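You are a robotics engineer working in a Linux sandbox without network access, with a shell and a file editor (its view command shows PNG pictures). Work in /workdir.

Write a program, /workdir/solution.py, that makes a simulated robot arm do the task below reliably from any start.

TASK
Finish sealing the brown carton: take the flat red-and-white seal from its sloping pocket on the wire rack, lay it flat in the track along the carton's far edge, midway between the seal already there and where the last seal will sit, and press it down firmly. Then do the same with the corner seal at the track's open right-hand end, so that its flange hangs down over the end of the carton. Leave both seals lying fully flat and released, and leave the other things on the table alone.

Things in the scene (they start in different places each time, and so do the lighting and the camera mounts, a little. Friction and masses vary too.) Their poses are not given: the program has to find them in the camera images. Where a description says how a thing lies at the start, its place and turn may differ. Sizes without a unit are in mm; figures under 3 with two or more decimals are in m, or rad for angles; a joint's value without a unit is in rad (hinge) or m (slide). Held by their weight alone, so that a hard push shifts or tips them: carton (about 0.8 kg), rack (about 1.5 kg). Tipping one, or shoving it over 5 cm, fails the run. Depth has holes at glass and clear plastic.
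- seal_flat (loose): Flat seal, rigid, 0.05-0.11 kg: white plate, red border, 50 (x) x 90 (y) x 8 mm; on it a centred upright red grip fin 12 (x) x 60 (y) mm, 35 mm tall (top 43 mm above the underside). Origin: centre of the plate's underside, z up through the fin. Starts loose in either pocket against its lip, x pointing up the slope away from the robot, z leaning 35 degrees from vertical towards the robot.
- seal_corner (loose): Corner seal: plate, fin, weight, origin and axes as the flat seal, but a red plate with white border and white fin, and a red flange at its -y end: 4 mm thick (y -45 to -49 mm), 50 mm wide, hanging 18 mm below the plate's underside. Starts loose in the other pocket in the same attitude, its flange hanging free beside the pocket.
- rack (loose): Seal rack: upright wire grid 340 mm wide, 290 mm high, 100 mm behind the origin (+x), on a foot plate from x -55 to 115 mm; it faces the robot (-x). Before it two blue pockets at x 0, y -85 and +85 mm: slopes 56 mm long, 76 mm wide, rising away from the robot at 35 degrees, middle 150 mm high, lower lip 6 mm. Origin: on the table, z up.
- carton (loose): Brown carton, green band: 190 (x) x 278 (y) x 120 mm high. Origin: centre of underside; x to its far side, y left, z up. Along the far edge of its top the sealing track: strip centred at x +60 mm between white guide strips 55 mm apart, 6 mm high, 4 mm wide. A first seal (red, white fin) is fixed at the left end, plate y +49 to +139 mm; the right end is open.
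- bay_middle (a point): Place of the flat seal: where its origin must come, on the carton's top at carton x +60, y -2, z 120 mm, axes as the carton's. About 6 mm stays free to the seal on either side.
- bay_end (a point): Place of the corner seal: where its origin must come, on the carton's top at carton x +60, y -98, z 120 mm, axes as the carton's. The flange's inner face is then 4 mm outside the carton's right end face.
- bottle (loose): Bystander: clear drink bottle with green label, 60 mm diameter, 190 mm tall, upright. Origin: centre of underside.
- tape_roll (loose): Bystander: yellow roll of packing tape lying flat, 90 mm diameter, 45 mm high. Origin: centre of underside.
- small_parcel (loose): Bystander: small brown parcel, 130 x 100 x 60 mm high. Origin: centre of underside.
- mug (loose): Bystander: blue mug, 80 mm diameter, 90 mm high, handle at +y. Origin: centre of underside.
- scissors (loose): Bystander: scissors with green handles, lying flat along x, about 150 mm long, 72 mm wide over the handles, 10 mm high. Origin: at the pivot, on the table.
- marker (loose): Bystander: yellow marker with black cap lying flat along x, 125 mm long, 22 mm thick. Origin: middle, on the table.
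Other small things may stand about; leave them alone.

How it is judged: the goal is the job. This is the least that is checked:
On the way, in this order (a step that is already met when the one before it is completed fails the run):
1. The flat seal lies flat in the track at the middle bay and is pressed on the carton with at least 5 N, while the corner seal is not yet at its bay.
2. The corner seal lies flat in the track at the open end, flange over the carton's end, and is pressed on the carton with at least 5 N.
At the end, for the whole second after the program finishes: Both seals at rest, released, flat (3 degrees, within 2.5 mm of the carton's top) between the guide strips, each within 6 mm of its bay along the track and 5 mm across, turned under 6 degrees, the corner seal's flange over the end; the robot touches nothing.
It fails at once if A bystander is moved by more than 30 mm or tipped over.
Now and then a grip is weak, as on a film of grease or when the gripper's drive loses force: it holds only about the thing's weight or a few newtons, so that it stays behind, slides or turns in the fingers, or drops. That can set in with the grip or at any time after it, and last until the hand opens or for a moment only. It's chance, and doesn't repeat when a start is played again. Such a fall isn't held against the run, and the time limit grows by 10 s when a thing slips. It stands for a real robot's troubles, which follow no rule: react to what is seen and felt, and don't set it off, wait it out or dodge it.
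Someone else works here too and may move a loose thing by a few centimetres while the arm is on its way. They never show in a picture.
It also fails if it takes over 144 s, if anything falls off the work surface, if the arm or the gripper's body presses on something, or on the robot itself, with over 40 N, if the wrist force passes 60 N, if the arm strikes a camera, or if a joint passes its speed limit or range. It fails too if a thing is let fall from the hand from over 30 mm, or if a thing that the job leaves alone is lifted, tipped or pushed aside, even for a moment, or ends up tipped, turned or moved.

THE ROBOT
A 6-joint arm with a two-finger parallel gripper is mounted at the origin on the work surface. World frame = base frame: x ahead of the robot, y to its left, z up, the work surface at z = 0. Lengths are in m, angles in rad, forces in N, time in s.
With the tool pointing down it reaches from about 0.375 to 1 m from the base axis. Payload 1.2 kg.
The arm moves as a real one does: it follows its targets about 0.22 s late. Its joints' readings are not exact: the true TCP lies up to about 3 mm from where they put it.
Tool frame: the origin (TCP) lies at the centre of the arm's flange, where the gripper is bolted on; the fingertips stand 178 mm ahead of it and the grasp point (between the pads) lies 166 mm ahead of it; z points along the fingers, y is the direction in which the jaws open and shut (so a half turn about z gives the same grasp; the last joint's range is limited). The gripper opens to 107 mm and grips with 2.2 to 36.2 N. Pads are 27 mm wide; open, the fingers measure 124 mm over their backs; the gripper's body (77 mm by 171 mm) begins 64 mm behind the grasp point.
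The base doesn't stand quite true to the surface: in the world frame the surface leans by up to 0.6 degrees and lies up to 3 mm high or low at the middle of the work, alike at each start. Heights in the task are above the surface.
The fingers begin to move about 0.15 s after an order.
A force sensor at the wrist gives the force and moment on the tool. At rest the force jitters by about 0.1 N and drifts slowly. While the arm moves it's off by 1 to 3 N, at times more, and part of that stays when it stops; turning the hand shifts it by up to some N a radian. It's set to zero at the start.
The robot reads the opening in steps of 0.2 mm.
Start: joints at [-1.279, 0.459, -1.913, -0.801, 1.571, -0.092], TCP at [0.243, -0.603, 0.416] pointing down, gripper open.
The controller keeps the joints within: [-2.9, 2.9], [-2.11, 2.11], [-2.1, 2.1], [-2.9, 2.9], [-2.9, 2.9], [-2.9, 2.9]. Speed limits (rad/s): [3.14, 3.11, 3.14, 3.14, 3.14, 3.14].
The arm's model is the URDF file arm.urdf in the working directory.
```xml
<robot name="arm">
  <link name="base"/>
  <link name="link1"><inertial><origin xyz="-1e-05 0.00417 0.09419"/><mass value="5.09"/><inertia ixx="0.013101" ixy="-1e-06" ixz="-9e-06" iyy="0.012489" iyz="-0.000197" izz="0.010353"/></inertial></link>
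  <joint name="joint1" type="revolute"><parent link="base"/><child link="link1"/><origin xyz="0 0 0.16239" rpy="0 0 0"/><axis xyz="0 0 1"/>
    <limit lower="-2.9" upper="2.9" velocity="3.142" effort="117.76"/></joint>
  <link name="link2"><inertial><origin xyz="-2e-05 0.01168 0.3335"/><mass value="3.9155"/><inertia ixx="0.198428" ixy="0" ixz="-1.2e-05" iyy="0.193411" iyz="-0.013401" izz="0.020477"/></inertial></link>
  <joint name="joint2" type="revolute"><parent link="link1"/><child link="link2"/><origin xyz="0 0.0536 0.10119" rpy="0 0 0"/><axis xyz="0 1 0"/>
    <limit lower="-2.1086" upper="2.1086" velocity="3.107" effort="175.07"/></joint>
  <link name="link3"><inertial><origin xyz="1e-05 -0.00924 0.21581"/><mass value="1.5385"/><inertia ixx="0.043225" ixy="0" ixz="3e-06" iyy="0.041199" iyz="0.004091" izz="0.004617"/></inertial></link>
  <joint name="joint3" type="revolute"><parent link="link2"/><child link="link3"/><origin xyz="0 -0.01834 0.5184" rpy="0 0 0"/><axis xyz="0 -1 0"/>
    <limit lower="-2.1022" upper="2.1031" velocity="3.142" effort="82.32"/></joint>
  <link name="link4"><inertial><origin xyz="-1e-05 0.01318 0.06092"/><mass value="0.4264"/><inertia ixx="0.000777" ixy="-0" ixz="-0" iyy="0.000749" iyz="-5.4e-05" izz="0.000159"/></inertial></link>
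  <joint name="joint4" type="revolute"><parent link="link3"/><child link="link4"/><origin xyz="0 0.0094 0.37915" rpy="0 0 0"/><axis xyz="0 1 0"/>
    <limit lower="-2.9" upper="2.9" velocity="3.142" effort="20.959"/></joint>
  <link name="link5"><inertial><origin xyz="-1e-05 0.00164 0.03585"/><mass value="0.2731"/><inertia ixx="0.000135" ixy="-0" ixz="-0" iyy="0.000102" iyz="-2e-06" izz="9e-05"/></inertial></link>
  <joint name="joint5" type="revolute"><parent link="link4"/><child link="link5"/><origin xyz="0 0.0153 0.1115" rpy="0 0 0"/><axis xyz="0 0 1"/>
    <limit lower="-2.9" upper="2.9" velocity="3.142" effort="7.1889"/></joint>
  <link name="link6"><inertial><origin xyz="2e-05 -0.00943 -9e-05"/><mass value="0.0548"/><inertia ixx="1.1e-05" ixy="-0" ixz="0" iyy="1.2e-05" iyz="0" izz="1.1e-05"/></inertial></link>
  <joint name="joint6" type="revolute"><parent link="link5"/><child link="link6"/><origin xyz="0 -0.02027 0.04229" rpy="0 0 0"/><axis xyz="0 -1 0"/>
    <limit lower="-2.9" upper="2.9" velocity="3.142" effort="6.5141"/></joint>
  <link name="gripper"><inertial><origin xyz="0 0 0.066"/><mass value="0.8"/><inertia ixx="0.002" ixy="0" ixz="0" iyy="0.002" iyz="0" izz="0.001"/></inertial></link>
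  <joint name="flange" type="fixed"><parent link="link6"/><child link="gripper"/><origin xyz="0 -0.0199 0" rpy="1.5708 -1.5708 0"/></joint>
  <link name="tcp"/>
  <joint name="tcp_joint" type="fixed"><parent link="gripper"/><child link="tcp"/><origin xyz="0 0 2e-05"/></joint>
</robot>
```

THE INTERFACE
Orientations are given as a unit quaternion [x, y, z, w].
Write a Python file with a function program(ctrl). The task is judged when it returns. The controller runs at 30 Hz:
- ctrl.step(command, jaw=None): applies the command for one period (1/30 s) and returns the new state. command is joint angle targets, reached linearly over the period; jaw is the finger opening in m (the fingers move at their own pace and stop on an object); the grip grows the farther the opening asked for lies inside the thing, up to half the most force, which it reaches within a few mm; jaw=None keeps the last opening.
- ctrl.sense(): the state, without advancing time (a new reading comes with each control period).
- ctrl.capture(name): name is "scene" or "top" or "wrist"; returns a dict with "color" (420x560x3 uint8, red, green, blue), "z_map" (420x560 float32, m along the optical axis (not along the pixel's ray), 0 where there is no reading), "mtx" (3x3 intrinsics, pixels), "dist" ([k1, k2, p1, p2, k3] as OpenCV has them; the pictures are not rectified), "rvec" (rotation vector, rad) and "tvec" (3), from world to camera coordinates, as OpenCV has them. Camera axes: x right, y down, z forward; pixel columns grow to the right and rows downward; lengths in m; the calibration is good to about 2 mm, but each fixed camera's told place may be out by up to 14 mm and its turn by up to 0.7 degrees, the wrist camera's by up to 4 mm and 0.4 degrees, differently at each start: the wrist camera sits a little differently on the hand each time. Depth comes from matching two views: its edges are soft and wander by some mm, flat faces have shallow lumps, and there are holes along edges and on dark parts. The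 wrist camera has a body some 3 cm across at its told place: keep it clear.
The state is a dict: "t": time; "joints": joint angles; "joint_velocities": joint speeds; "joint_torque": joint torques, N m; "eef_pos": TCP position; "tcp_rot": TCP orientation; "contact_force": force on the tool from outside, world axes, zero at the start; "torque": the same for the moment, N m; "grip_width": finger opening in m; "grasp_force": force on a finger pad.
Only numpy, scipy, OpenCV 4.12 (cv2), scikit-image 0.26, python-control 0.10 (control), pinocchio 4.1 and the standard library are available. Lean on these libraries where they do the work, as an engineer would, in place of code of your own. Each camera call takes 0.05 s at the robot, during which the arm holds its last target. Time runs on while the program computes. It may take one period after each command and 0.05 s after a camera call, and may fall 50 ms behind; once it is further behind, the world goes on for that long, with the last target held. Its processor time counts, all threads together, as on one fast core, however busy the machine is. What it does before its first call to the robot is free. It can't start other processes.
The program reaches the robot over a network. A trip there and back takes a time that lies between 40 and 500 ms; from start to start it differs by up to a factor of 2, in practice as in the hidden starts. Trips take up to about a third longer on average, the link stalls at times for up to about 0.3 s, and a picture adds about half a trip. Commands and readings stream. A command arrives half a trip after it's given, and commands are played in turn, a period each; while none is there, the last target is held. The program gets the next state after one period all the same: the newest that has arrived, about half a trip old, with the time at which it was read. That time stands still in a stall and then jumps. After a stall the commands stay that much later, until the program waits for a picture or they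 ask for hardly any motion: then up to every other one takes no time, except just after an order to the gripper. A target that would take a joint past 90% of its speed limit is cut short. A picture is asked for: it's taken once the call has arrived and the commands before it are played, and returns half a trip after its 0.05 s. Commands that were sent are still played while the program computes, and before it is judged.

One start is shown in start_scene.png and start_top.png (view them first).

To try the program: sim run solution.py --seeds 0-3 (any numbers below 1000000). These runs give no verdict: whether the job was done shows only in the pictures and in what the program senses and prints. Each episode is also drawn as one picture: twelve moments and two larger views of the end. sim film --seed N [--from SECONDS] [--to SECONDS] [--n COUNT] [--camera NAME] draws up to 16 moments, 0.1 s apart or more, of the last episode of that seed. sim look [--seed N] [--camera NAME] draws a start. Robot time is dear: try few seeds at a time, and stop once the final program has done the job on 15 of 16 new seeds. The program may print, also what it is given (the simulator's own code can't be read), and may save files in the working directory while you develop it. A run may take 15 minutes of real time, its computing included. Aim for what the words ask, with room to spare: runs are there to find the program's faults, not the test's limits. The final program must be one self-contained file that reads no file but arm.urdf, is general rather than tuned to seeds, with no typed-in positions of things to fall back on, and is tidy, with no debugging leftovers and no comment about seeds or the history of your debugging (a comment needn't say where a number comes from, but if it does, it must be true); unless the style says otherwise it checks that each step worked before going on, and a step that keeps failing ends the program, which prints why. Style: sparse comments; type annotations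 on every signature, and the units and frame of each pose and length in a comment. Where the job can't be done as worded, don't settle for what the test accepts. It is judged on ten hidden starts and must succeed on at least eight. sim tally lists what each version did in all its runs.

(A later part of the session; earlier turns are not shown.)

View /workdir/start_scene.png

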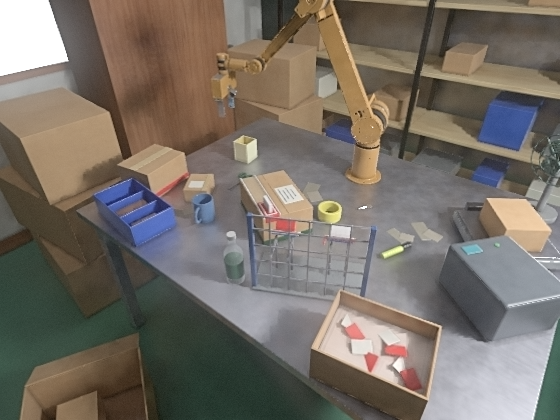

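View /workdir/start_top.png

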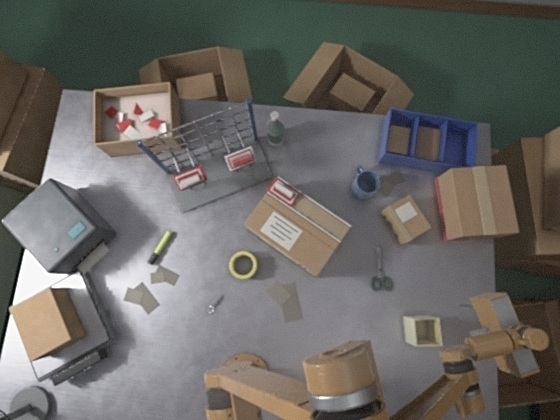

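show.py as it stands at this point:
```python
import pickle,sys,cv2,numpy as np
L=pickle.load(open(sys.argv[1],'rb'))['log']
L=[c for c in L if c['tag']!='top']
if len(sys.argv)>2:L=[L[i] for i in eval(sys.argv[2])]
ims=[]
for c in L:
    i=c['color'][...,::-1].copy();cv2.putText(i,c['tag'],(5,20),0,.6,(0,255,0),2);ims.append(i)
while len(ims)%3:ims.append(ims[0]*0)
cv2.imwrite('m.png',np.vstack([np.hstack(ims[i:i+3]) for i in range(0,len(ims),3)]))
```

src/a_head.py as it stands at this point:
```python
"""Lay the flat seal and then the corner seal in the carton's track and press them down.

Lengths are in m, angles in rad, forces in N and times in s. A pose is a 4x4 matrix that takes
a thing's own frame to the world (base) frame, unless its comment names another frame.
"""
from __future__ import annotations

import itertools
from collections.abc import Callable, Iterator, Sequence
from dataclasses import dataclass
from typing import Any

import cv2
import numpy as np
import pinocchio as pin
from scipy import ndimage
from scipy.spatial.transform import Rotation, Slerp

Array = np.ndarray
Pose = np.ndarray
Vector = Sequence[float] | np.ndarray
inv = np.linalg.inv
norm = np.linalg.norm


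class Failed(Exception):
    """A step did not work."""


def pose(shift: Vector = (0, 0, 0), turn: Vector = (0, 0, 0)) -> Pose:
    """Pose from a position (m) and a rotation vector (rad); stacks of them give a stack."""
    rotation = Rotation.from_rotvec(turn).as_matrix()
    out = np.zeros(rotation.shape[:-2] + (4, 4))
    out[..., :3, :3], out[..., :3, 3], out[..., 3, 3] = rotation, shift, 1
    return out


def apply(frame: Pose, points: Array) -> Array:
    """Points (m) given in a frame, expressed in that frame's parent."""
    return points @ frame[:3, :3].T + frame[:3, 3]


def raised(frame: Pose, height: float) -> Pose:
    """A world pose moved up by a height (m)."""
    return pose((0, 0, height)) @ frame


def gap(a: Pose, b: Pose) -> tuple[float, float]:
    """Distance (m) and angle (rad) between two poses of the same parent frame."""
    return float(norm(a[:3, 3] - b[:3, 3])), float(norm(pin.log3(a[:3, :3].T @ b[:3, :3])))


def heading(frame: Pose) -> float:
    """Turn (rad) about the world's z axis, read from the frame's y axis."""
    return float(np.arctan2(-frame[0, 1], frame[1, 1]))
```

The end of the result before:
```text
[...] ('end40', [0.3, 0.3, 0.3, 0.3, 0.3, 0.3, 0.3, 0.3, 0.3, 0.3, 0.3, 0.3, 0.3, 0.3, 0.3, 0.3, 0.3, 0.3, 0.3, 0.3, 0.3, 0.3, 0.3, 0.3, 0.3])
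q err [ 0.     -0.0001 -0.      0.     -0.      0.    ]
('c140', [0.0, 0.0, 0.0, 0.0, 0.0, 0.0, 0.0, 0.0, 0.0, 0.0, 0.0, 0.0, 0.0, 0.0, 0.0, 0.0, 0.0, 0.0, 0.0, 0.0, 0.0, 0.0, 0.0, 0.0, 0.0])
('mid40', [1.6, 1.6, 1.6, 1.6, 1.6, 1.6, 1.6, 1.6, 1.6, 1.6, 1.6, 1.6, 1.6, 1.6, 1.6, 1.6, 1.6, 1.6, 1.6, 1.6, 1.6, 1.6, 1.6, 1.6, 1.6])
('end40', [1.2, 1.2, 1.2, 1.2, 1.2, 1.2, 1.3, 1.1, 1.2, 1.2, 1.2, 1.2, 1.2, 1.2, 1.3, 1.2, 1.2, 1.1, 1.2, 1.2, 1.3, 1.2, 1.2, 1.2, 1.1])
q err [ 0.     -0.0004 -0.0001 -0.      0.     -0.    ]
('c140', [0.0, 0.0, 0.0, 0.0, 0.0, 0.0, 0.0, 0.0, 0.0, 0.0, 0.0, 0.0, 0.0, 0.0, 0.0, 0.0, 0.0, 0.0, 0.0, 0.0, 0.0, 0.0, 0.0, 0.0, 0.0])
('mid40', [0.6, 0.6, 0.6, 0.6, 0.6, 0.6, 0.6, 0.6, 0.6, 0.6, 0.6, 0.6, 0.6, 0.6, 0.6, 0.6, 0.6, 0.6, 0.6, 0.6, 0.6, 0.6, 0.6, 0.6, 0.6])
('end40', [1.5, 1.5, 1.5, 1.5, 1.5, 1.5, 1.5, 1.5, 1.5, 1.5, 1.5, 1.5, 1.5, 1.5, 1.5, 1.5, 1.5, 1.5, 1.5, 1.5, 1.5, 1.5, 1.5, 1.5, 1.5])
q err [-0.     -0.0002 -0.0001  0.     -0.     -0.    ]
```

```bash
cd /workdir; cat > src/c_arm.py <<'E'
# ---------------------------------------------------------------- arm

RATE = 30  # control periods per s
JOINT_LIMITS = np.array([2.9, 2.11, 2.1, 2.9, 2.9, 2.9])  # rad
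GRASP_POINT = pose((0, 0, 0.166))  # tool frame; "hand" poses are poses of this frame
JAW_OPEN, JAW_SHUT, JAW_EMPTY = 0.084, 0.040, 0.050  # m
BUMP_FORCE = 14.0  # N


class Dropped(Failed):
    """The seal is not in the hand."""


class Arm:
    """Kinematics and watched motion. The wrist works flipped (joint 5 negative), as only
    that way does it reach into the sloping pockets."""

    def __init__(self, ctrl: Any) -> None:
        self.model = pin.buildModelFromUrdf("arm.urdf")
        self.data = self.model.createData()
        self.frame = self.model.getFrameId("tcp")
        self.ctrl = ctrl
        self.state = ctrl.sense()
        self.joints = np.array(self.state["joints"])  # last target sent
        self.holding = False

    def forward(self, joints: Array) -> Pose:
        """World pose of the hand for joint angles (rad)."""
        pin.framesForwardKinematics(self.model, self.data, joints)
        return self.data.oMf[self.frame].homogeneous @ GRASP_POINT

    @property
    def hand(self) -> Pose:
        """World pose of the hand as last commanded."""
        return self.forward(self.joints)

    def solve(self, hand: Pose, margin: float = 0.015, seed: Array | None = None) -> Array | None:
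        """Joint angles (rad) for a world pose of the hand, a margin (rad) inside the limits."""
        if seed is None:
            bearing = np.arctan2(hand[1, 3], hand[0, 3])
            seed = np.array([bearing, 0.8, -1.3, 2.3, -np.pi / 2, bearing - heading(hand)])
        joints, target = seed.copy(), pin.SE3(hand @ inv(GRASP_POINT))
        for _ in range(30):
            jacobian = pin.computeFrameJacobian(self.model, self.data, joints, self.frame, pin.LOCAL)
            error = pin.log6(self.data.oMf[self.frame].actInv(target)).vector
            if norm(error) < 1e-6:
                joints = (joints + np.pi) % (2 * np.pi) - np.pi
                usable = (np.abs(joints) < JOINT_LIMITS - margin).all() and max(joints[[2, 4]]) < -0.25
                return joints if usable else None
            step = jacobian.T @ np.linalg.solve(jacobian @ jacobian.T + 1e-6 * np.eye(6), error)
            joints += step * min(1, 0.4 / np.abs(step).max())
        return None

    def leaned(self, hand: Pose) -> Pose:
        """The reachable world pose that differs least from this one by a turn about the jaw axis."""
        for degrees in sorted(range(-40, 41, 2), key=abs):
            trial = hand @ pose(turn=(0, np.radians(degrees), 0))
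            if self.solve(trial, 0.04) is not None:
                return trial
        raise Failed("a pose is out of the arm's reach")

    def step(self, joints: Array, jaw: float | None = None) -> None:
        self.joints = joints
        self.state = self.ctrl.step(joints, jaw)
        if self.holding and self.state["grip_width"] < JAW_EMPTY:
            self.holding = False
            raise Dropped("the seal slipped out of the fingers")

    def hold(self, seconds: float) -> None:
        for _ in range(round(seconds * RATE)):
            self.step(self.joints)

    def settle(self) -> None:
        """Wait until the readings show the arm at its target."""
        for _ in range(2 * RATE):
            self.step(self.joints)
            if np.abs(self.state["joints"] - self.joints).max() < 0.002:
                break

    def force(self, seconds: float = 0.2) -> Array:
        """Mean force on the tool (N, world frame) while holding still."""
        readings = []
        for _ in range(round(seconds * RATE)):
            self.step(self.joints)
            readings.append(self.state["contact_force"])
        return np.mean(readings, axis=0)

    def play(self, path: Callable[[float], Array], seconds: float, guarded: bool = True) -> None:
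        """Follow a joint path over 0..1 with least jerk; on a bump, go back to where it was felt."""
        times = np.linspace(0, 1, max(round(seconds * RATE), 2) + 1)[1:]
        targets = [path(u) for u in times ** 3 * (10 - 15 * times + 6 * times ** 2)]
        rest = np.array(self.state["contact_force"])
        for target in targets:
            self.step(target)
            if guarded and norm(self.state["contact_force"] - rest) > BUMP_FORCE:
                self.glide(np.array(self.state["joints"]), 0.2, guarded=False)
                raise Failed("the hand bumped into something")

    def glide(self, goal: Array, seconds: float, guarded: bool = True) -> None:
        """Move linearly in joint space to joint angles (rad)."""
        start = self.joints
        seconds = max(seconds, np.abs(goal - start).max() / 0.9)
        self.play(lambda u: start + u * (goal - start), seconds, guarded)

    def move(self, hand: Pose, speed: float = 0.17, guarded: bool = True) -> None:
        """Move the hand in a straight line to a world pose at a mean speed (m/s)."""
        start, goal = self.hand, self.solve(hand)
        if goal is None:
            raise Failed("a pose is out of the arm's reach")
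        distance = gap(start, hand)[0]
        marks = np.linspace(0, 1, 2 + int(distance / 0.015))
        knots = []
        for u in marks:  # the hand turns as the joints would turn it, which keeps them in range
            blend = self.joints + u * (goal - self.joints)
            way = self.forward(blend)
            way[:3, 3] = start[:3, 3] + u * (hand[:3, 3] - start[:3, 3])
            joints = self.solve(way, -1, blend)
            knots.append(np.clip(blend if joints is None else joints, 0.01 - JOINT_LIMITS, JOINT_LIMITS - 0.01))
        travel = np.abs(np.diff(knots, axis=0)).max(1).sum()
        self.play(CubicSpline(marks, knots), max(0.35 + distance / speed, 0.3 + travel / 0.8), guarded)

    def flip_wrist(self, hand: Pose) -> None:
        """Swing from the start to a world pose of the hand, arching over the table."""
        start, goal = self.joints, self.solve(hand)
        arch = np.array([0, -0.2, 0, 0, 0, 0])
        self.play(lambda u: start + u * (goal - start) + arch * np.sin(np.pi * u),
                  np.abs(goal - start).max() / 0.85, guarded=False)

    def jaws(self, opening: float) -> None:
        """Order a finger opening (m) and wait until the fingers have stopped."""
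        self.holding = False
        self.step(self.joints, opening)
        first, widths = self.state["grip_width"], []
        for _ in range(3 * RATE):
            before = self.state["t"]
            self.step(self.joints)
            if self.state["t"] > before:
                widths.append(self.state["grip_width"])
            done = widths and (abs(widths[-1] - first) > 0.003 or abs(widths[-1] - opening) < 0.002)
            if done and len(widths) >= 5 and np.ptp(widths[-5:]) < 0.0005:
                break

    def look(self) -> View:
        self.hold(0.45)
        return View(self.ctrl.capture("wrist"))


E
sed -i 's/^from scipy.spatial.transform import Rotation, Slerp/from scipy.interpolate import CubicSpline\nfrom scipy.spatial.transform import Rotation/' src/a_head.py
cat > src/d_job.py <<'E'
# ---------------------------------------------------------------- job

CARRY_HEIGHT = 0.080
HOVER_HEIGHT = 0.024
PRESS_FORCE = 11.0
NUDGE = (0.05, 0.05, 0.012, 0.02, 0.02, 0.2)


@dataclass
class Seal:
    name: str
    shape: Shape
    bay: Pose  # carton frame
    pose: Pose | None = None  # world frame, where last seen


def grip_pose(lean: float, turn: float = 0.0) -> Pose:
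    height = 0.0135 + 0.012 * np.cos(lean) + 0.0135 * abs(np.sin(lean))
    return pose((0, 0, height), (0, 0, turn)) @ pose(turn=(0, np.pi - lean, 0))


def backed(hand: Pose, distance: float) -> Pose:
    return hand @ pose((0, 0, -distance))


class Job:
    def __init__(self, ctrl: Any) -> None:
        self.seals = [Seal("flat seal", seal_shape(False), pose((0.060, -0.002, CARTON_TOP))),
                      Seal("corner seal", seal_shape(True), pose((0.060, -0.098, CARTON_TOP)))]
        self.arm = Arm(ctrl)
        self.carton, self.pockets = survey(View(ctrl.capture("top")))
        self.rack = pose((self.pockets[0][:3, 3] + self.pockets[1][:3, 3]) / 2, (0, 0, heading(self.pockets[0])))

    def say(self, *a):
        print(f"{self.arm.state['t']:.1f}", *a)

    def travel(self, hand: Pose) -> None:
        start = self.arm.hand
        ends = [apply(inv(self.rack), end[:3, 3]) for end in (start, hand)]
        if not all(end[1] < -0.27 for end in ends):
            for end, frame in zip(ends, (start, hand)):
                if end[0] > -0.02:
                    via = frame.copy()
                    via[:3, 3] = apply(self.rack, np.array([-0.06, end[1], end[2]]))
                    self.arm.move(self.arm.leaned(via))
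        self.arm.move(hand)

    def identify(self) -> None:
        middle = self.rack @ pose(turn=(0, -POCKET_SLOPE, 0))
        self.arm.step(self.arm.joints, JAW_OPEN)
        self.arm.flip_wrist(self.arm.leaned(backed(middle @ grip_pose(0), 0.20)))
        view = self.arm.look()
        for seal in self.seals:
            seal.pose = locate(seal.shape, view, self.pockets, NUDGE, 3000)

    def choose_grip(self, seal: Seal) -> Pose:
        bay = self.carton @ seal.bay
        for margin in (0.25, 0.15, 0.1, 0.06, 0.03):
            for degrees in sorted(range(-15, 26, 2), key=lambda d: abs(d - 3)):
                grip = grip_pose(np.radians(degrees))
                hands = [backed(seal.pose @ grip, 0.04), raised(seal.pose @ grip, 0.02), raised(bay @ grip, HOVER_HEIGHT)]
                if all(self.arm.solve(hand, margin) is not None for hand in hands):
                    self.say("lean", degrees, margin)
                    return grip
        raise Failed("no grip")

    def in_hand(self, seal, view, grip):
        found = locate(seal.shape, view, [self.arm.hand @ inv(grip) @ pose(turn=(0, a, 0)) for a in np.radians([0, -15, 15, -30, 30])], (0.012, 0.012, 0.015, 0.1, 0.1, 0.1))
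        if found is None:
            raise Dropped("not seen in hand")
        seal.pose = found
        new = inv(found) @ self.arm.hand
        d = grip @ inv(new)
        self.say("in hand change", np.round(d[:3, 3] * 1000, 1), np.round(np.degrees(pin.log3(d[:3, :3])), 1), self.arm.state["grasp_force"], self.arm.state["grip_width"])
        return new

    def pick(self, seal: Seal) -> Pose:
        arm = self.arm
        grip = self.choose_grip(seal)
        for distance in (0.09, 0.04):
            for _ in range(4):
                self.travel(arm.leaned(backed(seal.pose @ grip, distance))) if distance > .05 else arm.move(backed(seal.pose @ grip, distance))
                found = locate(seal.shape, arm.look(), [seal.pose], NUDGE)
                if found is None:
                    raise Dropped("not found")
                shift, turn = gap(found, seal.pose)
                seal.pose = found
                self.say("seen", shift, turn)
                if shift < 0.006 and turn < 0.06:
                    break
                grip = self.choose_grip(seal)
        arm.move(seal.pose @ grip, 0.06)
        arm.settle()
        arm.jaws(JAW_SHUT)
        self.say("shut", arm.state["grip_width"], arm.state["grasp_force"])
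        arm.holding = True
        arm.move(raised(arm.hand, 0.015), 0.04)
        return self.in_hand(seal, arm.look(), grip)

    def place(self, seal: Seal, grip: Pose) -> None:
        arm = self.arm
        arm.move(arm.leaned(raised(arm.hand, 0.03)), 0.08)
        height = (self.carton @ seal.bay)[2, 3] + CARRY_HEIGHT
        out = pose(seal.pose[:3, 3], (0, 0, heading(seal.pose))) @ pose((-0.08, 0, 0))
        out[2, 3] = height
        arm.move(arm.leaned(out @ grip), 0.1)
        self.travel(arm.leaned(raised(self.carton @ seal.bay @ grip, CARRY_HEIGHT)))
        for _ in range(6):
            view = arm.look()
            grip = self.in_hand(seal, view, grip)
            found = locate(CARTON, view, [self.carton], NUDGE)
            if found is None:
                raise Failed("carton not found")
            self.carton = found
            hover = self.carton @ seal.bay @ pose((0, 0, HOVER_HEIGHT))
            d = inv(hover) @ seal.pose
            self.say("hover error", np.round(d[:3, 3] * 1000, 1), np.round(np.degrees(pin.log3(d[:3, :3])), 1))
            shift, turn = gap(hover, seal.pose)
            if shift < 0.002 and turn < 0.02:
                break
            arm.move(hover @ grip, 0.08)
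        bay = self.carton @ seal.bay
        arm.move(bay @ pose((0, 0, 0.009)) @ grip, 0.05)
        arm.settle()
        rest = arm.force()
        z = 0.009
        while z > -0.008:
            z -= (0.004 if z > 0.002 else 0.001) / RATE
            arm.step(arm.solve(bay @ pose((0, 0, z)) @ grip, seed=arm.joints))
            if arm.state["contact_force"][2] - rest[2] > 8:
                break
        self.say("stopped at", z)
        view = arm.look()
        self.say("force", arm.force() - rest)
        grip = self.in_hand(seal, view, grip)
        d = inv(locate(CARTON, view, [self.carton], NUDGE) @ seal.bay) @ seal.pose
        self.say("seat error", np.round(d[:3, 3] * 1000, 1), np.round(np.degrees(pin.log3(d[:3, :3])), 1))
        arm.jaws(0.078)
        arm.move(arm.leaned(raised(arm.hand, 0.09)), guarded=False)
        arm.step(arm.joints, JAW_OPEN)
        view = arm.look()
        self.carton = locate(CARTON, view, [self.carton], NUDGE)
        d = inv(self.carton @ seal.bay) @ locate(seal.shape, view, [self.carton @ seal.bay], (.01, .01, .005, .05, .05, .1))
        self.say("final error", np.round(d[:3, 3] * 1000, 1), np.round(np.degrees(pin.log3(d[:3, :3])), 1))

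    def run(self) -> None:
        self.identify()
        for seal in self.seals:
            self.place(seal, self.pick(seal))


def program(ctrl: Any) -> None:
    try:
        Job(ctrl).run()
    except Failed as error:
        print("Stopped:", error)
E
cat > src/z_dev.py <<'E'


_program = program
def program(ctrl):
    import pickle, traceback
    class Rec:
        def __init__(s): s.log=[]; s.states=[]; s.q=None
        def sense(s): return ctrl.sense()
        def step(s,q,jaw=None):
            st=ctrl.step(q,jaw); s.states.append((np.array(q),jaw,st)); s.q=np.array(q); return st
        def capture(s,n):
            c=ctrl.capture(n); st=ctrl.sense(); s.log.append(dict(c,s=st,q=s.q,tag='top' if not s.log else f"{n} {st['t']:.1f}")); return c
    r=Rec()
    try: _program(r)
    except Exception: print(traceback.format_exc())
    name=f"/workdir/data/r_{int(abs(r.log[0]['tvec'][0])*1e5)}.pkl"
    print(name); pickle.dump(dict(log=r.log,states=r.states),open(name,'wb'))
E
cat > build.sh <<'E'
cd /workdir; cat src/[a-d]_*.py src/z_dev.py > dev.py; cat src/[a-d]_*.py | grep -v '# DEV$' > solution.py
E
sh build.sh; sim run dev.py --seeds 5-5
```

```text
seed 5: ran (2.55 s, 0.08 s of it while the program computed)
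  peaks (forces smoothed over 0.04 s; joint_speed as a share of its limit): {'wrist_N': 0.02, 'joint_speed': 0.0}
  printed:
    Stopped: a pose is out of the arm's reach
    /workdir/data/r_2683.pkl
seed 5 drawn, picture: /workdir/pics/film_19_5.png
1 run
```

```bash
cd /workdir; cat > t3.py <<'E'
from solution import *
class C:
    def sense(s):return dict(joints=[-1.279, 0.459, -1.913, -0.801, 1.571, -0.092])
a=Arm(C())
h=pose((.6,0,.12))@grip_pose(0)
print(a.solve(h))
q=np.array([0,.8,-1.3,2.3,-1.57,0]);pin.computeFrameJacobian(a.model,a.data,q,a.frame,pin.LOCAL);print(a.data.oMf[a.frame]);print(a.forward(q))
E
python3 t3.py
```

```text
None
  R =
1 0 0
0 1 0
0 0 1
  p = 0 0 0

[[-9.51602073e-01  2.49361699e-04  3.07332772e-01  6.16185290e-01]
 [ 3.67320394e-06  9.99999680e-01 -7.99999915e-04  5.97951956e-02]
 [-3.07332873e-01 -7.60152681e-04 -9.51601769e-01  1.89864867e-01]
 [ 0.00000000e+00  0.00000000e+00  0.00000000e+00  1.00000000e+00]]
```

```bash
cd /workdir; python3 - <<'E'
s=open('src/c_arm.py').read()
s=s.replace("self.data.oMf[self.frame].actInv(target)","pin.updateFramePlacement(self.model, self.data, self.frame).actInv(target)")
open('src/c_arm.py','w').write(s)
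E
sh build.sh; python3 t3.py | head -1 && sim run dev.py --seeds 5-5
```

```text
None
seed 5: ran (2.55 s, 0.08 s of it while the program computed)
  peaks (forces smoothed over 0.04 s; joint_speed as a share of its limit): {'wrist_N': 0.02, 'joint_speed': 0.0}
  printed:
    Stopped: a pose is out of the arm's reach
    /workdir/data/r_2683.pkl
seed 5 drawn, picture: /workdir/pics/film_20_5.png
1 run
```

```bash
cd /workdir; cat >> t3.py <<'E'
t=pin.SE3(h@inv(GRASP_POINT));print(t)
for i in range(6):
    J=pin.computeFrameJacobian(a.model,a.data,q,a.frame,pin.LOCAL)
    M=pin.updateFramePlacement(a.model,a.data,a.frame)
    e=pin.log6(M.actInv(t)).vector;print(M.translation,a.forward(q)[:3,3],e);q=q+np.linalg.solve(J,e)
E
python3 t3.py
```

```text
None
  R =
-3.67321e-06           -1  3.67321e-06
           0 -3.67321e-06           -1
           1 -3.67321e-06  1.34923e-11
  p = 7.34641e-11    -0.01992 2.69846e-16

[[-9.51602073e-01  2.49361699e-04  3.07332772e-01  6.16185290e-01]
 [ 3.67320394e-06  9.99999680e-01 -7.99999915e-04  5.97951956e-02]
 [-3.07332873e-01 -7.60152681e-04 -9.51601769e-01  1.89864867e-01]
 [ 0.00000000e+00  0.00000000e+00  0.00000000e+00  1.00000000e+00]]
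  R =
          -1            0  1.22465e-16
           0            1            0
-1.22465e-16            0           -1
  p =    0.6      0 0.3115

[0.56516805 0.059928   0.34783076] [0.61618529 0.0597952  0.18986487] [-2.88761761e-02 -5.99107508e-02  4.14993441e-02 -7.92909868e-04
  3.12388965e-01 -1.28598877e-04]
[0.56516805 0.059928   0.34783076] [0.60327443 0.00151968 0.14953693] [-2.88761761e-02 -5.99107508e-02  4.14993441e-02 -7.92909868e-04
  3.12388965e-01 -1.28598877e-04]
[ 0.60266173 -0.00397925  0.3154447 ] [ 0.5785722  -0.05478375  0.11147449] [ 0.0026795   0.00390637  0.00400543  0.03314203  0.00360266 -0.00537386]
[ 0.62875742 -0.06521177  0.26936274] [ 0.57424874 -0.05620253  0.10866636] [ 0.03473674  0.06657694 -0.03527439  0.06460904 -0.30718767  0.00481532]
[ 0.62496946 -0.06112377  0.26665114] [0.59938843 0.00074078 0.14415778] [ 0.03120605  0.06203438 -0.03963919  0.03252759 -0.3103226   0.01530217]
[0.59929898 0.00110896 0.31015735] [0.61537637 0.05962531 0.18948685] [-0.00069047 -0.00111728 -0.00134123 -0.00222314  0.0005171   0.01958998]
```

```bash
cd /workdir; python3 - <<'E'
s=open('src/c_arm.py').read()
s=s.replace("pin.updateFramePlacement(self.model, self.data, self.frame).actInv(target)","pin.SE3(self.forward(joints) @ inv(GRASP_POINT)).actInv(target)")
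s=s.replace("pin.SE3(self.forward(joints) @ inv(GRASP_POINT)).actInv(target)","pin.SE3(self.forward(joints)).actInv(target)")
s=s.replace("pin.SE3(hand @ inv(GRASP_POINT))","pin.SE3(hand)")
s=s.replace('''        self.data = self.model.createData()
        self.frame = self.model.getFrameId("tcp")
''','''        tcp = self.model.frames[self.model.getFrameId("tcp")]
        self.frame = self.model.addFrame(pin.Frame(
            "hand", tcp.parentJoint, tcp.placement * pin.SE3(GRASP_POINT), pin.FrameType.OP_FRAME))
        self.data = self.model.createData()
''').replace(".homogeneous @ GRASP_POINT",".homogeneous")
open('src/c_arm.py','w').write(s)
E
sh build.sh; python3 t3.py | head -1 | tee o.txt; grep -q None o.txt || sim run dev.py --seeds 5-5
```

```text
[-0.10010067  0.97740746 -1.15453015  2.58045173 -1.5708     -0.10010434]
seed 5: ran (68.15 s, 0.57 s of it while the program computed)
  peaks (forces smoothed over 0.04 s; joint_speed as a share of its limit): {'wrist_N': 10.81, 'joint_speed': 0.51}
  printed:
       locate 181 63 72 [69 12]
       locate 203 50 85 [76 39]
    4.9 lean 3 0.25
       locate 204 15 103 [60 60]
    7.5 seen 0.0005723681782073183 0.0037560963193401372
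       locate 192 10 106 [58 58]
    9.6 seen 0.00018477812416861907 0.005982408169210946
    13.3 shut 0.059926 18.100061416625977
       locate 161 1 95 [33 33]
    14.5 in hand change [-0.1  1.1 -0. ] [-0.   0.1  0.1] 18.100033700466156 0.059926
       locate 169 1 95 [32 33]
    19.7 in hand change [-0.   0.4  0.2] [ 0.  -0.2  0.2] 18.09887409210205 0.059926
       locate 343 22 25 [205  29]
    19.7 hover error [ 8.7  9.9 60.9] [ 0.6 -0.5  1.5]
       locate 170 2 96 [34 34]
    22.2 in hand change [ 0.2 -0.6  0.2] [-0.   0.2 -0.1] 18.099836111068726 0.059926
       locate 255 10 13 [164 164]
    22.2 hover error [ 0.4 -0.7 -0. ] [-0.1  0.2 -0.1]
    29.7 stopped at -0.0011999999999999982
    31.2 force [ 1.45768863  1.48606224 11.84251059]
       locate 168 2 96 [33 33]
    31.2 in hand change [-0.1 -0.1  1.3] [ 0.1 -0.   0.1] 18.104846477508545 0.059926
       locate 214 6 12 [133 133]
    31.2 seat error [0.1 0.1 0. ] [ 0.2 -0.   0.1]
       locate 376 26 29 [248 248]
       locate 211 29 95 [60 60]
    33.6 final error [0.1 0.1 0. ] [ 0.1 -0.2 -0.1]
    33.6 lean 3 0.25
       locate 212 27 80 [59 59]
    37.8 seen 0.0019351307234854289 0.010173705237122134
       locate 195 20 56 [57 57]
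    39.7 seen 0.00016023469881618608 0.007551078564571909
    43.5 shut 0.059926 18.099873661994934
       locate 167 11 53 [35 35]
    44.7 in hand change [-0.2  0.9 -0.3] [0.1 0.2 0. ] 18.099216520786285 0.059926
       locate 166 17 47 [34 34]
    51.0 in hand change [0.  0.7 0.3] [0.  0.1 0.1] 18.0990931391716 0.059926
       locate 160 1 2 [106 106]
    51.0 hover error [-1.4  0.4 56.4] [-0.1  0.2  0. ]
       locate 162 19 53 [34 34]
    53.6 in hand change [ 0.2 -0.8  0.2] [ 0.  -0.2 -0. ] 18.099239766597748 0.059926
       locate 102 0 0 [69 69]
    53.6 hover error [ 0.4 -1.2 -0. ] [ 0.1 -0.  -0.1]
    61.4 stopped at -0.0013999999999999983
    62.9 force [-0.91791794 -0.19030357 11.79289819]
       locate 162 22 55 [32 33]
    62.9 in hand change [-0.1  0.8  1.2] [-0.1  0.1 -0.1] 18.09714138507843 0.059926
       locate 94 0 0 [60 60]
    62.9 seat error [ 0.   0.7 -0.5] [ 0.   0.3 -0. ]
       locate 174 9 4 [148 148]
       locate 215 35 92 [60 60]
    65.4 final error [0.1 0.4 0.2] [-0.1 -0.4 -0.1]
    /workdir/data/r_2683.pkl
seed 5 drawn, picture: /workdir/pics/film_21_5.png
1 run
```

View /workdir/pics/film_21_5.png

```bash
cd /workdir; python3 show.py data/r_2683.pkl "[3,4,5,6,7,10,11,12,13,14]"; cat > t4.py <<'E'
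from solution import *
import pickle,sys
class C:
    def sense(s):return dict(joints=np.zeros(6))
a=Arm(C());d=pickle.load(open(sys.argv[1],'rb'));t0,t1=map(float,sys.argv[2:4])
np.set_printoptions(precision=2,suppress=True)
for q,j,s in d['states'][::int(sys.argv[4])]:
    if t0<s['t']<t1:print(f"{s['t']:.2f} cmd {a.forward(q)[2,3]*1000:.2f} meas {a.forward(s['joints'])[2,3]*1000:.2f}",s['contact_force'],j,f"{s['grip_width']:.4f} {s['grasp_force']:.1f}")
E
python3 t4.py data/r_2683.pkl 27.5 33 4;python3 t4.py data/r_2683.pkl 9.6 14 4
```

View /workdir/m.png

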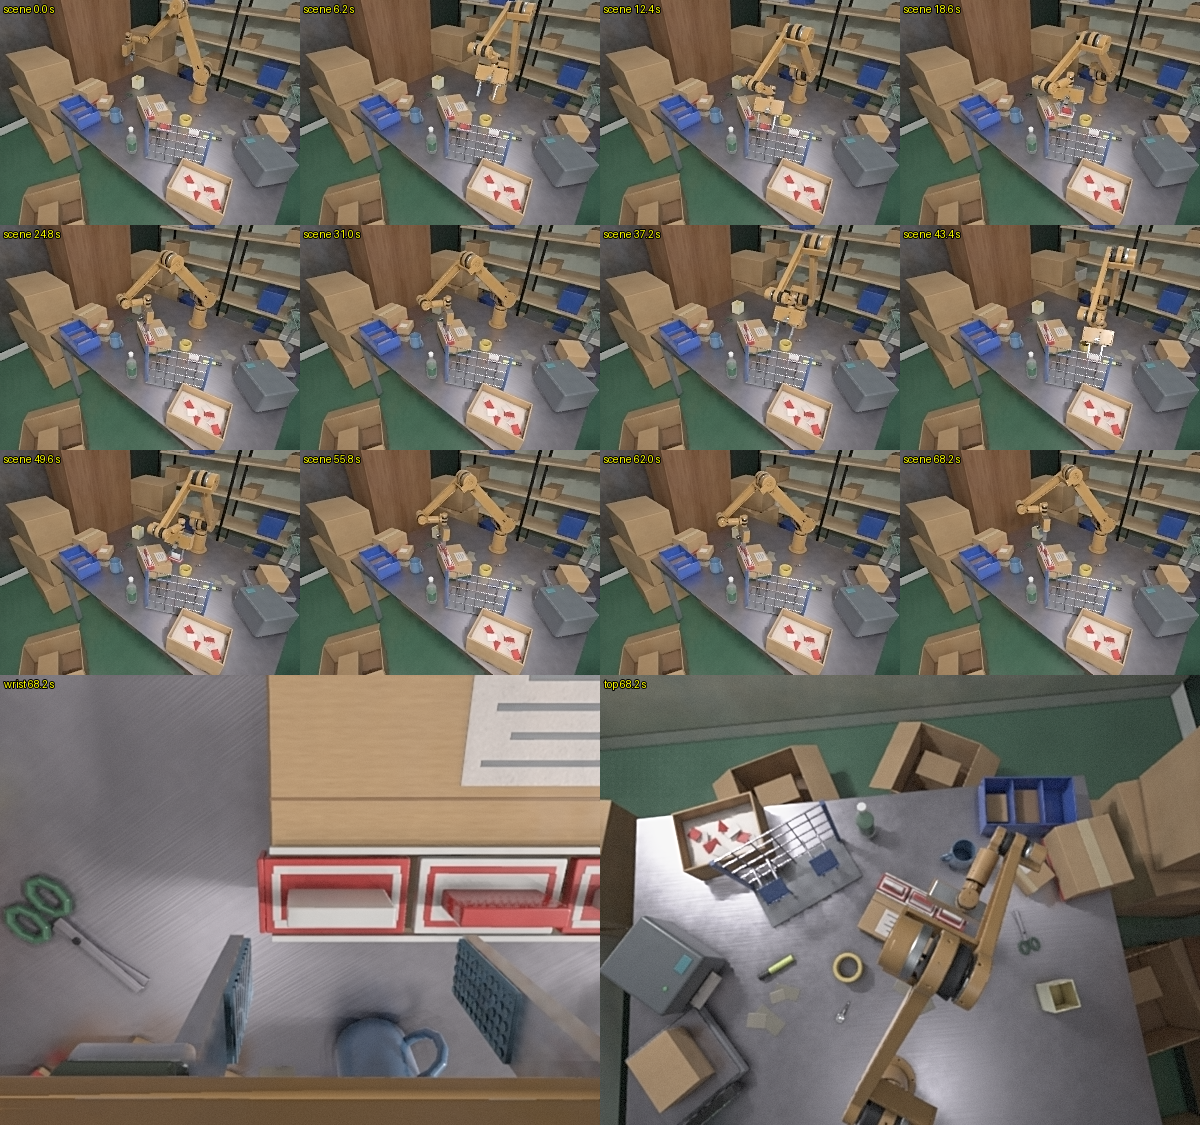

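```text
27.75 cmd 140.09 meas 140.89 [ 0.37 -0.7  -0.57] None 0.0599 18.1
27.86 cmd 139.96 meas 140.77 [ 0.49 -0.82 -0.84] None 0.0599 18.1
27.99 cmd 139.82 meas 140.66 [ 0.45 -0.81 -0.99] None 0.0599 18.1
28.16 cmd 139.69 meas 140.50 [ 0.18 -0.6  -0.98] None 0.0599 18.1
28.30 cmd 139.56 meas 140.32 [ 0.48 -0.59 -1.01] None 0.0599 18.1
28.43 cmd 139.42 meas 140.17 [ 0.59 -0.52 -0.72] None 0.0599 18.1
28.52 cmd 139.29 meas 140.10 [ 0.2  -0.79 -0.82] None 0.0599 18.1
28.62 cmd 139.16 meas 140.03 [ 0.11 -0.62 -0.78] None 0.0599 18.1
28.82 cmd 139.02 meas 139.81 [ 0.45 -0.6  -0.96] None 0.0599 18.1
28.96 cmd 138.89 meas 139.78 [ 0.65 -0.6   0.31] None 0.0599 18.1
29.09 cmd 138.76 meas 139.76 [ 0.74 -0.74  1.39] None 0.0599 18.1
29.21 cmd 138.62 meas 139.75 [ 1.14 -0.23  2.61] None 0.0599 18.1
29.34 cmd 138.49 meas 139.74 [ 1.   -0.34  4.33] None 0.0599 18.1
29.50 cmd 138.36 meas 139.73 [ 1.46 -0.07  6.01] None 0.0599 18.1
29.63 cmd 138.22 meas 139.71 [1.41 0.08 6.66] None 0.0599 18.1
29.77 cmd 138.12 meas 139.71 [1.39 0.17 6.75] None 0.0599 18.1
29.90 cmd 138.12 meas 139.70 [1.6  0.18 7.69] None 0.0599 18.1
30.03 cmd 138.12 meas 139.70 [1.6  0.22 8.6 ] None 0.0599 18.1
30.12 cmd 138.12 meas 139.70 [1.62 0.44 8.73] None 0.0599 18.1
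31.11 cmd 138.12 meas 139.68 [ 1.94  0.66 10.78] None 0.0599 18.1
31.24 cmd 138.12 meas 139.69 [ 2.09  0.47 10.9 ] 0.078 0.0599 18.1
31.37 cmd 138.12 meas 139.69 [ 1.98  0.57 10.86] None 0.0599 18.1
31.50 cmd 138.12 meas 139.68 [ 1.8   0.52 10.72] None 0.0599 18.1
31.67 cmd 138.12 meas 139.69 [ 1.56  0.47 10.7 ] None 0.0599 18.1
31.78 cmd 138.12 meas 139.69 [ 1.63  0.57 10.69] None 0.0599 18.1
31.92 cmd 138.12 meas 139.60 [ 0.19 -0.02  2.  ] None 0.0601 0.3
32.08 cmd 138.12 meas 137.52 [ 0.4  -0.95  0.4 ] None 0.0765 0.0
32.20 cmd 138.12 meas 137.37 [ 0.4  -0.97  0.31] None 0.0779 0.0
32.32 cmd 139.28 meas 137.38 [ 0.39 -0.95  0.21] None 0.0780 0.0
32.48 cmd 149.36 meas 137.38 [ 0.22 -0.9   0.27] None 0.0780 0.0
32.61 cmd 170.35 meas 137.37 [ 0.5  -0.84  0.18] None 0.0780 0.0
32.66 cmd 195.90 meas 137.38 [ 0.37 -1.04  0.51] None 0.0780 0.0
32.79 cmd 216.89 meas 137.38 [ 0.54 -0.81  0.14] None 0.0780 0.0
10.42 cmd 192.76 meas 193.20 [ 0.67 -0.56 -0.21] None 0.0840 0.0
10.55 cmd 190.27 meas 193.12 [ 0.42 -0.47 -0.06] None 0.0840 0.0
10.80 cmd 184.68 meas 193.05 [ 0.42 -0.62 -0.08] None 0.0840 0.0
10.91 cmd 177.07 meas 193.04 [ 0.22 -0.54 -0.28] None 0.0840 0.0
11.03 cmd 169.45 meas 193.04 [ 0.09 -0.47  0.04] None 0.0840 0.0
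11.12 cmd 163.87 meas 193.03 [ 0.53 -0.62  0.16] None 0.0840 0.0
11.25 cmd 161.37 meas 192.78 [ 0.4  -0.59  0.05] None 0.0840 0.0
11.34 cmd 161.10 meas 192.33 [ 0.52 -0.66 -0.11] None 0.0840 0.0
11.47 cmd 161.10 meas 189.99 [-0.38 -0.37  0.49] None 0.0840 0.0
11.69 cmd 161.10 meas 180.34 [-0.14 -0.61  0.94] None 0.0840 0.0
11.80 cmd 161.10 meas 174.23 [-0.49 -0.92  0.1 ] None 0.0840 0.0
11.93 cmd 161.10 meas 167.62 [ 0.45 -0.71 -0.04] None 0.0840 0.0
12.10 cmd 161.10 meas 162.82 [ 0.46 -0.37  0.05] None 0.0840 0.0
12.27 cmd 161.10 meas 161.69 [ 0.41 -0.47  0.37] 0.04 0.0840 0.0
12.40 cmd 161.10 meas 161.53 [ 0.2  -0.73  0.18] None 0.0840 0.0
12.52 cmd 161.10 meas 161.38 [-0.01 -0.67 -0.17] None 0.0840 0.0
12.65 cmd 161.10 meas 161.24 [ 0.13 -0.78  0.13] None 0.0840 0.0
12.74 cmd 161.10 meas 161.18 [ 0.01 -0.44  0.18] None 0.0840 0.0
12.88 cmd 161.10 meas 161.13 [-0.06 -0.54  0.13] None 0.0840 0.0
13.04 cmd 161.10 meas 161.11 [-0.11 -0.54  0.12] None 0.0782 0.0
13.20 cmd 161.10 meas 161.09 [-0.25 -0.77 -0.09] None 0.0599 18.1
13.33 cmd 161.11 meas 161.10 [-0.12 -0.88  0.18] None 0.0599 18.1
13.47 cmd 162.31 meas 161.10 [-0.22 -0.83  0.24] None 0.0599 18.1
13.57 cmd 166.10 meas 161.09 [-0.39 -0.99 -0.07] None 0.0599 18.1
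13.71 cmd 171.10 meas 161.10 [-0.43 -0.83 -0.07] None 0.0599 18.1
13.85 cmd 174.88 meas 161.10 [-0.5  -0.77 -0.08] None 0.0599 18.1
13.98 cmd 176.08 meas 161.10 [-0.36 -0.91 -0.1 ] None 0.0599 18.1
```

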